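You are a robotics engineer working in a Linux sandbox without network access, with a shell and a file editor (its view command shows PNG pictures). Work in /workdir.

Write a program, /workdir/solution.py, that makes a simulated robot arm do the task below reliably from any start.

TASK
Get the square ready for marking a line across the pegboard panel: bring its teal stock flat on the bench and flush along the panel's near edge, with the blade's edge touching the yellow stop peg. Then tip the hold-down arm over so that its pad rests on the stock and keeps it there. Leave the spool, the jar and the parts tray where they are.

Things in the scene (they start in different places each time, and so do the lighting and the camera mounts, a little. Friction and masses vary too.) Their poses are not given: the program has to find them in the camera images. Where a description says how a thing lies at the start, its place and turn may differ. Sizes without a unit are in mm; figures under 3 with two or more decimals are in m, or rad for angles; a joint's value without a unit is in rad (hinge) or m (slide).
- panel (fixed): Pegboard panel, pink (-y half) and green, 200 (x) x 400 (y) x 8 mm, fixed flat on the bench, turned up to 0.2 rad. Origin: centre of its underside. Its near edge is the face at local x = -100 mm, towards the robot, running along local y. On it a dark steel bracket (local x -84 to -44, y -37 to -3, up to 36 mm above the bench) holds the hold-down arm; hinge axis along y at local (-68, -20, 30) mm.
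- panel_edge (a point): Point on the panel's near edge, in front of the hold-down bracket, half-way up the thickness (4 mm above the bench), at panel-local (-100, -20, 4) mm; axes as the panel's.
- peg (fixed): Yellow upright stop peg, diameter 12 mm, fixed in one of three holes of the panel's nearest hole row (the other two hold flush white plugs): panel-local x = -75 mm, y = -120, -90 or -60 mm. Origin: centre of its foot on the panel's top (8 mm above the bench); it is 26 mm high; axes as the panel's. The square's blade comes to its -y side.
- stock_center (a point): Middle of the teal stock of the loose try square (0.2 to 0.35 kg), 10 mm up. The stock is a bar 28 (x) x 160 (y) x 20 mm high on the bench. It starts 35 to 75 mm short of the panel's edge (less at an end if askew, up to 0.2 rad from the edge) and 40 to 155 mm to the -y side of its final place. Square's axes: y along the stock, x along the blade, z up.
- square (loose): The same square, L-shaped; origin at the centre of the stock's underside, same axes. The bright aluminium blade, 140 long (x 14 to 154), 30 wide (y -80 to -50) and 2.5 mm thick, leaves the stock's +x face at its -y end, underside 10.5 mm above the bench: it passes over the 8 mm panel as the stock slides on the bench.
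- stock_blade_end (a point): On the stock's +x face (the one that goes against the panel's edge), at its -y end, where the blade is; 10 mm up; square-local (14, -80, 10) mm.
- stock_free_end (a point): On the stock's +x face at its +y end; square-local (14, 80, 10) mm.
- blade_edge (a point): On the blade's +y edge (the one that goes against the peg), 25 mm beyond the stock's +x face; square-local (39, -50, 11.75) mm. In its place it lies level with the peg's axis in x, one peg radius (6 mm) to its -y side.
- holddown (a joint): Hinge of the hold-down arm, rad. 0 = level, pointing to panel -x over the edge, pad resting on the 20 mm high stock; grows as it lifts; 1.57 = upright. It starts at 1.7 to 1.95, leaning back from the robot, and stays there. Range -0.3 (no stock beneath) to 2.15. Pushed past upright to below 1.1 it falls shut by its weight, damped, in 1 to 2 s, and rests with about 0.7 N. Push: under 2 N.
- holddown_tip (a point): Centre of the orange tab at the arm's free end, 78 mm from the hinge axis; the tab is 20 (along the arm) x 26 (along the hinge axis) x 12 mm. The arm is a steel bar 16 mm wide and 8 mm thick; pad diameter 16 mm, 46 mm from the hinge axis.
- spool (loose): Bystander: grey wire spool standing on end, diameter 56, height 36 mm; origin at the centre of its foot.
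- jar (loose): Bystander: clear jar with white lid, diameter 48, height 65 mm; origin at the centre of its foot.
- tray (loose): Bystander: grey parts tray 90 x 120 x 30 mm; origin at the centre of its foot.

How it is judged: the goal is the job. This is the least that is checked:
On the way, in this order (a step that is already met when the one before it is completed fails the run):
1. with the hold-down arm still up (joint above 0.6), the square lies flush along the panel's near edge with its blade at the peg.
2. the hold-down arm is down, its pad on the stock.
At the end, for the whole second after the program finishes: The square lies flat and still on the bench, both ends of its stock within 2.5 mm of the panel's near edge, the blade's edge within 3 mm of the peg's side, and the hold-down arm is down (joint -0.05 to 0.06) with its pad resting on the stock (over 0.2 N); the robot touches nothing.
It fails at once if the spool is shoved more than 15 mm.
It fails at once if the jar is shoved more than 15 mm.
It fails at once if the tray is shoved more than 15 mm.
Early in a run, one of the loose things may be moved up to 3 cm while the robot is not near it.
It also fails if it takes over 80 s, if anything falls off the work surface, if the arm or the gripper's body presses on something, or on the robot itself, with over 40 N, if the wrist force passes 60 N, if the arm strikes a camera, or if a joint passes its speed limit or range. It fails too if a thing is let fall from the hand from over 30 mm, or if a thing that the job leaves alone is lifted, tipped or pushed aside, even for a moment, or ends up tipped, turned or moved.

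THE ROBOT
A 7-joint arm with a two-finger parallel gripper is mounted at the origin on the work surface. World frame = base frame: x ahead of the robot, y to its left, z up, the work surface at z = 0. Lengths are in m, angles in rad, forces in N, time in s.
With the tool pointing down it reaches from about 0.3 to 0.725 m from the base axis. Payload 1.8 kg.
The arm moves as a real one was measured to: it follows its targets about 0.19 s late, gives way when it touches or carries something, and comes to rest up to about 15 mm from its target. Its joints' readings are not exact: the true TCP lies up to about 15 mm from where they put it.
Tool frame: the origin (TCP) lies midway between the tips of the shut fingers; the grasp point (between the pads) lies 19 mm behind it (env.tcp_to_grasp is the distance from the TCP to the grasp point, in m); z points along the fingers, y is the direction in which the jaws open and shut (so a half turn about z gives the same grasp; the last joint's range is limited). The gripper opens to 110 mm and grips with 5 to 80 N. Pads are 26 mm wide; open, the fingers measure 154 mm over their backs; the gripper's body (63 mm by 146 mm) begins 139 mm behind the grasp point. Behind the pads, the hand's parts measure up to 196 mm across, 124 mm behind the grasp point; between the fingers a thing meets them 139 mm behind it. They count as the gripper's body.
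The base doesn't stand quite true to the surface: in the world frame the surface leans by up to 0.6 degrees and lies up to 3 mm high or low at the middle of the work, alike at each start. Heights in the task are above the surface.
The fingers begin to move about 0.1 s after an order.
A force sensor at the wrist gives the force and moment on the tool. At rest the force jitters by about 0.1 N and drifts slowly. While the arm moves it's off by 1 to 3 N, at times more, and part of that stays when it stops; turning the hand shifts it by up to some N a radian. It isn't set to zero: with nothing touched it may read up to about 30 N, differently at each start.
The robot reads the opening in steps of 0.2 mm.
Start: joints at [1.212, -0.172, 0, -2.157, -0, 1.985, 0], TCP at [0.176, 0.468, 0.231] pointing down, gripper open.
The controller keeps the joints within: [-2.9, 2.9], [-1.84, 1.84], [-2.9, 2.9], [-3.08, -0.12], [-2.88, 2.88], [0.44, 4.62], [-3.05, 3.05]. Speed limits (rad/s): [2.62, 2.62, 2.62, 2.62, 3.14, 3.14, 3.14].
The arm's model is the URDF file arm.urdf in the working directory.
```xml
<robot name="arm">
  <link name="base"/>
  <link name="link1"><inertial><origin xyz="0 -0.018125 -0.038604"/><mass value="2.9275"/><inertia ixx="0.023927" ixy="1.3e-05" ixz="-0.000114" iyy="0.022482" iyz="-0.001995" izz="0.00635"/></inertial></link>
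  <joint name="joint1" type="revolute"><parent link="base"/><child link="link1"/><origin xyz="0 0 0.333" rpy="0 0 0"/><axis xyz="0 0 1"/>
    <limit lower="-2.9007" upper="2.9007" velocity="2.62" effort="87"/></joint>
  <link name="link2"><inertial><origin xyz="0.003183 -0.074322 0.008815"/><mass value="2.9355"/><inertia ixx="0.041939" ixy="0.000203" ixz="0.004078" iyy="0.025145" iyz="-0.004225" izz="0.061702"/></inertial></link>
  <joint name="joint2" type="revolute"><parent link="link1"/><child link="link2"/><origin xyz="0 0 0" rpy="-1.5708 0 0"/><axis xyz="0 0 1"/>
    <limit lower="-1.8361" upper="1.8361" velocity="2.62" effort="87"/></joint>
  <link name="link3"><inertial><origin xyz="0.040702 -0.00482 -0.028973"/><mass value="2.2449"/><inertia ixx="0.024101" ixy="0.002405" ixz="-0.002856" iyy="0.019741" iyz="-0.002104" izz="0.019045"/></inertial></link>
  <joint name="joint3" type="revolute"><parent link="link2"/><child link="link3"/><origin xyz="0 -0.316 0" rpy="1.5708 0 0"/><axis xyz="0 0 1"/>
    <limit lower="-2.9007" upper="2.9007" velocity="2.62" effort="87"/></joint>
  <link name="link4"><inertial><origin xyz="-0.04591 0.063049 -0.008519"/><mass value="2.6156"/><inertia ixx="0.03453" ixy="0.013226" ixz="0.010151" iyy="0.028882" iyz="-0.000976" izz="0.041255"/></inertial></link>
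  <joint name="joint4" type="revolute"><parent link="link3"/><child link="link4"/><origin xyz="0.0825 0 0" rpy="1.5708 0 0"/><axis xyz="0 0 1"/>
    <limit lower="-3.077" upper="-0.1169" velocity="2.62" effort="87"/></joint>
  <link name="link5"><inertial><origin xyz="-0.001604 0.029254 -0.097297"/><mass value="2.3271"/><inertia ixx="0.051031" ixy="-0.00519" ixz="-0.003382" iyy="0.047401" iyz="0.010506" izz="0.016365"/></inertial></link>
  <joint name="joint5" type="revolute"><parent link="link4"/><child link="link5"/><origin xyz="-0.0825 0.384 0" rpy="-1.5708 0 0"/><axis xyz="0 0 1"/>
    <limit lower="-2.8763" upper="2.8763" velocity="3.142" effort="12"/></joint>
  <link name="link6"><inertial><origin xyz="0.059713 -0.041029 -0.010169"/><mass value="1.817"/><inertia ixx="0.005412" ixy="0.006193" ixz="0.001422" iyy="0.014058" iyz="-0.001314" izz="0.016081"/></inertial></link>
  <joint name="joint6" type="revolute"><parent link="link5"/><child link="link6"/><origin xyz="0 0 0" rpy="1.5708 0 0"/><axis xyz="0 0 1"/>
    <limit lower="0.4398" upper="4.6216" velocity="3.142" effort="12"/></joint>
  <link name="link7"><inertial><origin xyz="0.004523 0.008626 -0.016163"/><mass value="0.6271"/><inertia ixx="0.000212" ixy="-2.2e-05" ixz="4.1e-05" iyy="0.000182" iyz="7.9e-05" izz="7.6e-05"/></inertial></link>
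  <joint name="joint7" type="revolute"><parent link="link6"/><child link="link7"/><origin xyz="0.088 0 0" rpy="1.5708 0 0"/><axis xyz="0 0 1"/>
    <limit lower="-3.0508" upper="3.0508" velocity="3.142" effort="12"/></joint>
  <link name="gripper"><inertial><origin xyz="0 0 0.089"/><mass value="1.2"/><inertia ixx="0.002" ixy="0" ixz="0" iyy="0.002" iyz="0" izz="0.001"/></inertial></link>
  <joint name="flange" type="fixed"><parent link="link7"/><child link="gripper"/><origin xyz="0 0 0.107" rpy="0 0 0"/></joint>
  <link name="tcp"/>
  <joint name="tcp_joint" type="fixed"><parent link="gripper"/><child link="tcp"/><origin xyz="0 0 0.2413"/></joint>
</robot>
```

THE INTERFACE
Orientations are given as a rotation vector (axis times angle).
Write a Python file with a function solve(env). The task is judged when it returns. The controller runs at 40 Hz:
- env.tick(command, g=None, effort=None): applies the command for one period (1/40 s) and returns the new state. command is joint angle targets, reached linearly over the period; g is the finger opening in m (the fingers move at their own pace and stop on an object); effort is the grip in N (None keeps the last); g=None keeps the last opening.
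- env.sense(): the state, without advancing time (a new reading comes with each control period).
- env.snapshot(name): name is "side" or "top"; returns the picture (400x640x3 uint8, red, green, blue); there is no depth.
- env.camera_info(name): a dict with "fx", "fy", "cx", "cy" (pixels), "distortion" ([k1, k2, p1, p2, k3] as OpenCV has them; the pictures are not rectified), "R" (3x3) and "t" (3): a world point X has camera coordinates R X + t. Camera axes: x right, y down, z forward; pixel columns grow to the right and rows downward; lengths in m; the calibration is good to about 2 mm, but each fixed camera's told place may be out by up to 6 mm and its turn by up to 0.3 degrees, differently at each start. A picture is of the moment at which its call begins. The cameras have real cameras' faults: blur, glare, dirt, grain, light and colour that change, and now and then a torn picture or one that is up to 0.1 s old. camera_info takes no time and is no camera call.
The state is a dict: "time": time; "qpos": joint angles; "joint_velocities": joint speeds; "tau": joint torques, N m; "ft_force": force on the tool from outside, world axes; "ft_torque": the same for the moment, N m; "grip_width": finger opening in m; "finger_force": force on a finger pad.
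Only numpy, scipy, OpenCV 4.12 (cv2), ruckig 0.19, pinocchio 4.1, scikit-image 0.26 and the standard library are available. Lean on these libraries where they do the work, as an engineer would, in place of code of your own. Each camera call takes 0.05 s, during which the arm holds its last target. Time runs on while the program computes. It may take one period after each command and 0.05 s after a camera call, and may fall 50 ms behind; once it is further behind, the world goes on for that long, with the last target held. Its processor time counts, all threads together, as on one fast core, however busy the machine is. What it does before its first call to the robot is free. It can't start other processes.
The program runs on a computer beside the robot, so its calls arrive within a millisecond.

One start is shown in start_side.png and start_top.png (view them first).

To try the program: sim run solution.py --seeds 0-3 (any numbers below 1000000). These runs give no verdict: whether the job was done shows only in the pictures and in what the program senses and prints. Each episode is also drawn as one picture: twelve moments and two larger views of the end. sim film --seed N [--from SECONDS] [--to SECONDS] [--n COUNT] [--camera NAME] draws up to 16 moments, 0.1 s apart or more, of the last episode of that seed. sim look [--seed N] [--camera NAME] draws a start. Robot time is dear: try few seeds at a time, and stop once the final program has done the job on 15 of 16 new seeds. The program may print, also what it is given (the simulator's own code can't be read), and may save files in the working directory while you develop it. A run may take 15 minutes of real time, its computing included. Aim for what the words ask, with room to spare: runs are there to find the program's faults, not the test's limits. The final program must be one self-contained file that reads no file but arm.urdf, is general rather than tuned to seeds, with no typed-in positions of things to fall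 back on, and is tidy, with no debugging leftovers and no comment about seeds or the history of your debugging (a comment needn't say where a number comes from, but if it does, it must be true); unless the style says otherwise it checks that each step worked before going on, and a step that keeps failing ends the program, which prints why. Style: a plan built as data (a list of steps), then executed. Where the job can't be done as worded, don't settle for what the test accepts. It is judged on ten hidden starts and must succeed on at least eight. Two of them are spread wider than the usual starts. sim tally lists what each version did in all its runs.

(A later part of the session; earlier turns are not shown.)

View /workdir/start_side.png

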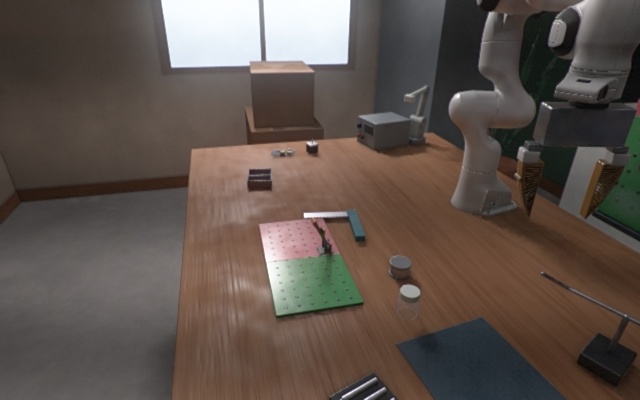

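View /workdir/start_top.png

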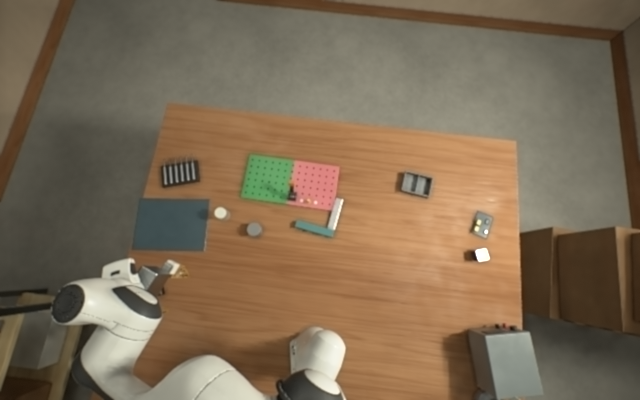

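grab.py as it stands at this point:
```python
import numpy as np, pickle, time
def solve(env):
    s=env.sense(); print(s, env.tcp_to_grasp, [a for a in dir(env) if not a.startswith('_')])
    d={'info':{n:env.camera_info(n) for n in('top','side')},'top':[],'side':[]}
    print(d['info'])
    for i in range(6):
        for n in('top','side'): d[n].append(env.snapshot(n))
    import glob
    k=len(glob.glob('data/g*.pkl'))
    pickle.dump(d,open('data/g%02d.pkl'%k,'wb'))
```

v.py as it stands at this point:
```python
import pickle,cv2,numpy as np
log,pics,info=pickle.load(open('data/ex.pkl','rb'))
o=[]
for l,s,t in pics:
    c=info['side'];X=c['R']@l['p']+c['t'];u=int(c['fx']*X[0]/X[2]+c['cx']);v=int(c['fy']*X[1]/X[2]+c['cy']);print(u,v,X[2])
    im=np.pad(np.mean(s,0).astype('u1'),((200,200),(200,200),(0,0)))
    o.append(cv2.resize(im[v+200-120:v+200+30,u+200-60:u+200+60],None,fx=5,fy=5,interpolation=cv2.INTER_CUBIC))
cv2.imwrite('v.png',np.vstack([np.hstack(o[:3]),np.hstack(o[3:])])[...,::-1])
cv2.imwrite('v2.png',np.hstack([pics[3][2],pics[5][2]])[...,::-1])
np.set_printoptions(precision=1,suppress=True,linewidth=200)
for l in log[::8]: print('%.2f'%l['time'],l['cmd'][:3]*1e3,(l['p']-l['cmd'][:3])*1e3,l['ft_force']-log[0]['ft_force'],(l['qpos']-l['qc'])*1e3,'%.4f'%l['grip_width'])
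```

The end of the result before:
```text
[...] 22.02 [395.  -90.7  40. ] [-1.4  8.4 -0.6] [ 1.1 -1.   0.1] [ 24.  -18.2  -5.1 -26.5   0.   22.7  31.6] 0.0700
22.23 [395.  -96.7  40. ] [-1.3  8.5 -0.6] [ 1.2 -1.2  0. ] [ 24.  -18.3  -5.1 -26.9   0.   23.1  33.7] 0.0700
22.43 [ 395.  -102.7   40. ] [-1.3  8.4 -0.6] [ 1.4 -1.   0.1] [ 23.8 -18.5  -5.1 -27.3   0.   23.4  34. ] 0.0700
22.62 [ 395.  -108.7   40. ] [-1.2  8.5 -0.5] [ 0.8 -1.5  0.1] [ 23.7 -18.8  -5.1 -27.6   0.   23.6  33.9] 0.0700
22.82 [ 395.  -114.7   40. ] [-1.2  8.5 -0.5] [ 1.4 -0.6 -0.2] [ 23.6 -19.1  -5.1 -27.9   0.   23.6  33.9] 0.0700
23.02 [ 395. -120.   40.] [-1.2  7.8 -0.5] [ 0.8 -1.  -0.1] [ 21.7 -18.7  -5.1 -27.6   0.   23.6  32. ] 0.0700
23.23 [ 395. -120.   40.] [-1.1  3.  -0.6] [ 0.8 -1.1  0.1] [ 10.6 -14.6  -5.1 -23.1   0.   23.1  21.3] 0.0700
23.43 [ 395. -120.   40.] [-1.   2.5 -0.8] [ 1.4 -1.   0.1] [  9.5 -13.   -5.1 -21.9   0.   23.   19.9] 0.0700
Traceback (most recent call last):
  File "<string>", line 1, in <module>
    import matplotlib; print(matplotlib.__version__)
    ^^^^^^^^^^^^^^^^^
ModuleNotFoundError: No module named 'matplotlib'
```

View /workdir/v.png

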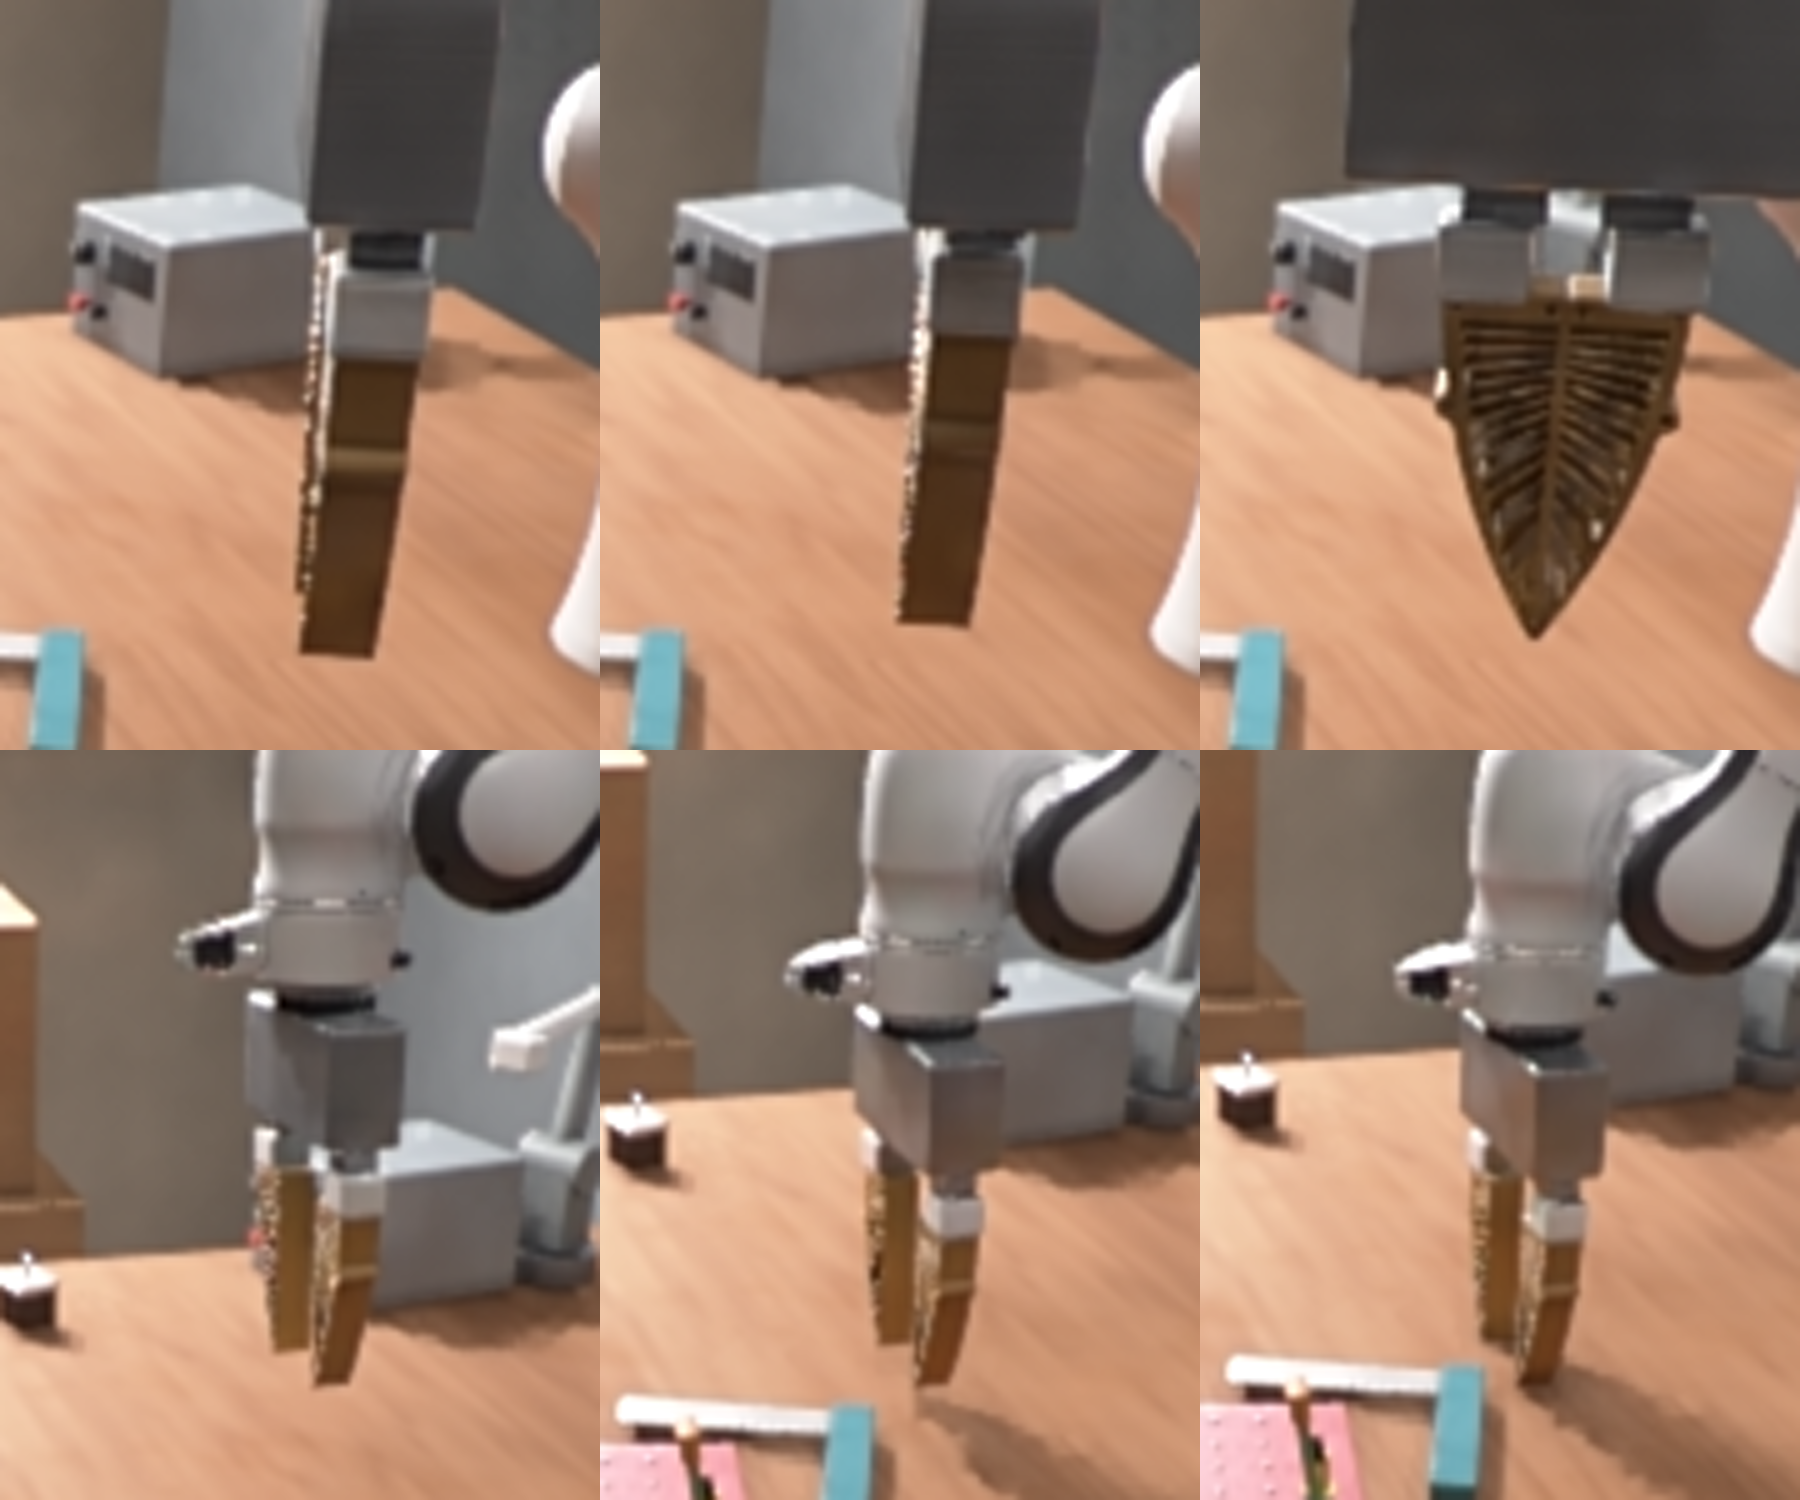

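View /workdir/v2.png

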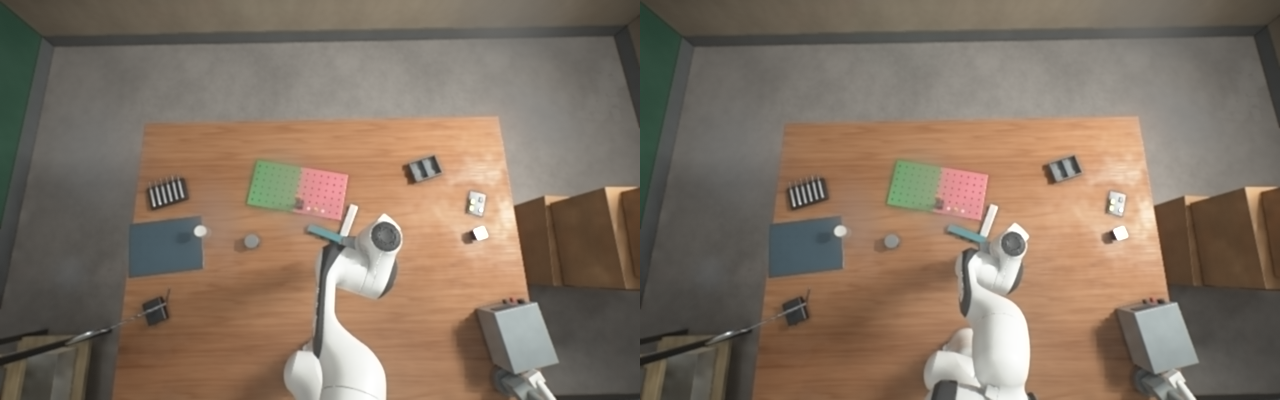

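```bash
cd /workdir; cat > grab.py <<'E'
import pickle, glob
def solve(env):
    d={'info':{n:env.camera_info(n) for n in('top','side')},'top':[],'side':[]}
    for i in range(3):
        for n in('top','side'): d[n].append(env.snapshot(n))
    pickle.dump(d,open('data/g%02d.pkl'%len(glob.glob('data/g*.pkl')),'wb'))
E
sim run grab.py --seeds 2-11 | grep -v peaks; ls data
cat > v.py <<'E'
import pickle,cv2,numpy as np,glob
o=[]
for f in sorted(glob.glob('data/g*.pkl')):
    d=pickle.load(open(f,'rb'));c=d['info']['top']
    X,Y=np.meshgrid(np.arange(.9,.2,-.002),np.arange(.5,-.6,-.002),indexing='ij')
    P=np.stack([X,Y,0*X+.008],-1)@c['R'].T+c['t']
    o.append(cv2.remap(np.median(d['top'],0).astype('u1'),(P[...,0]/P[...,2]*c['fx']+c['cx']).astype('f4'),(P[...,1]/P[...,2]*c['fy']+c['cy']).astype('f4'),cv2.INTER_CUBIC))
cv2.imwrite('v.png',np.vstack([np.hstack(o[i:i+3]) for i in range(0,12,3)])[...,::-1])
E
python v.py
```

View /workdir/v.png

View /workdir/pics/film_3_0.png

```text
seed 2: ran (1.6 s)
seed 3: ran (1.6 s)
seed 4: ran (1.6 s)
seed 5: ran (1.6 s)
seed 6: ran (1.6 s)
seed 7: ran (1.6 s)
seed 8: ran (1.6 s)
seed 9: ran (1.6 s)
seed 10: ran (1.6 s)
seed 11: ran (1.6 s)
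10 run
ex.pkl
g00.pkl
g01.pkl
g02.pkl
g03.pkl
g04.pkl
g05.pkl
g06.pkl
g07.pkl
g08.pkl
g09.pkl
g10.pkl
g11.pkl
```

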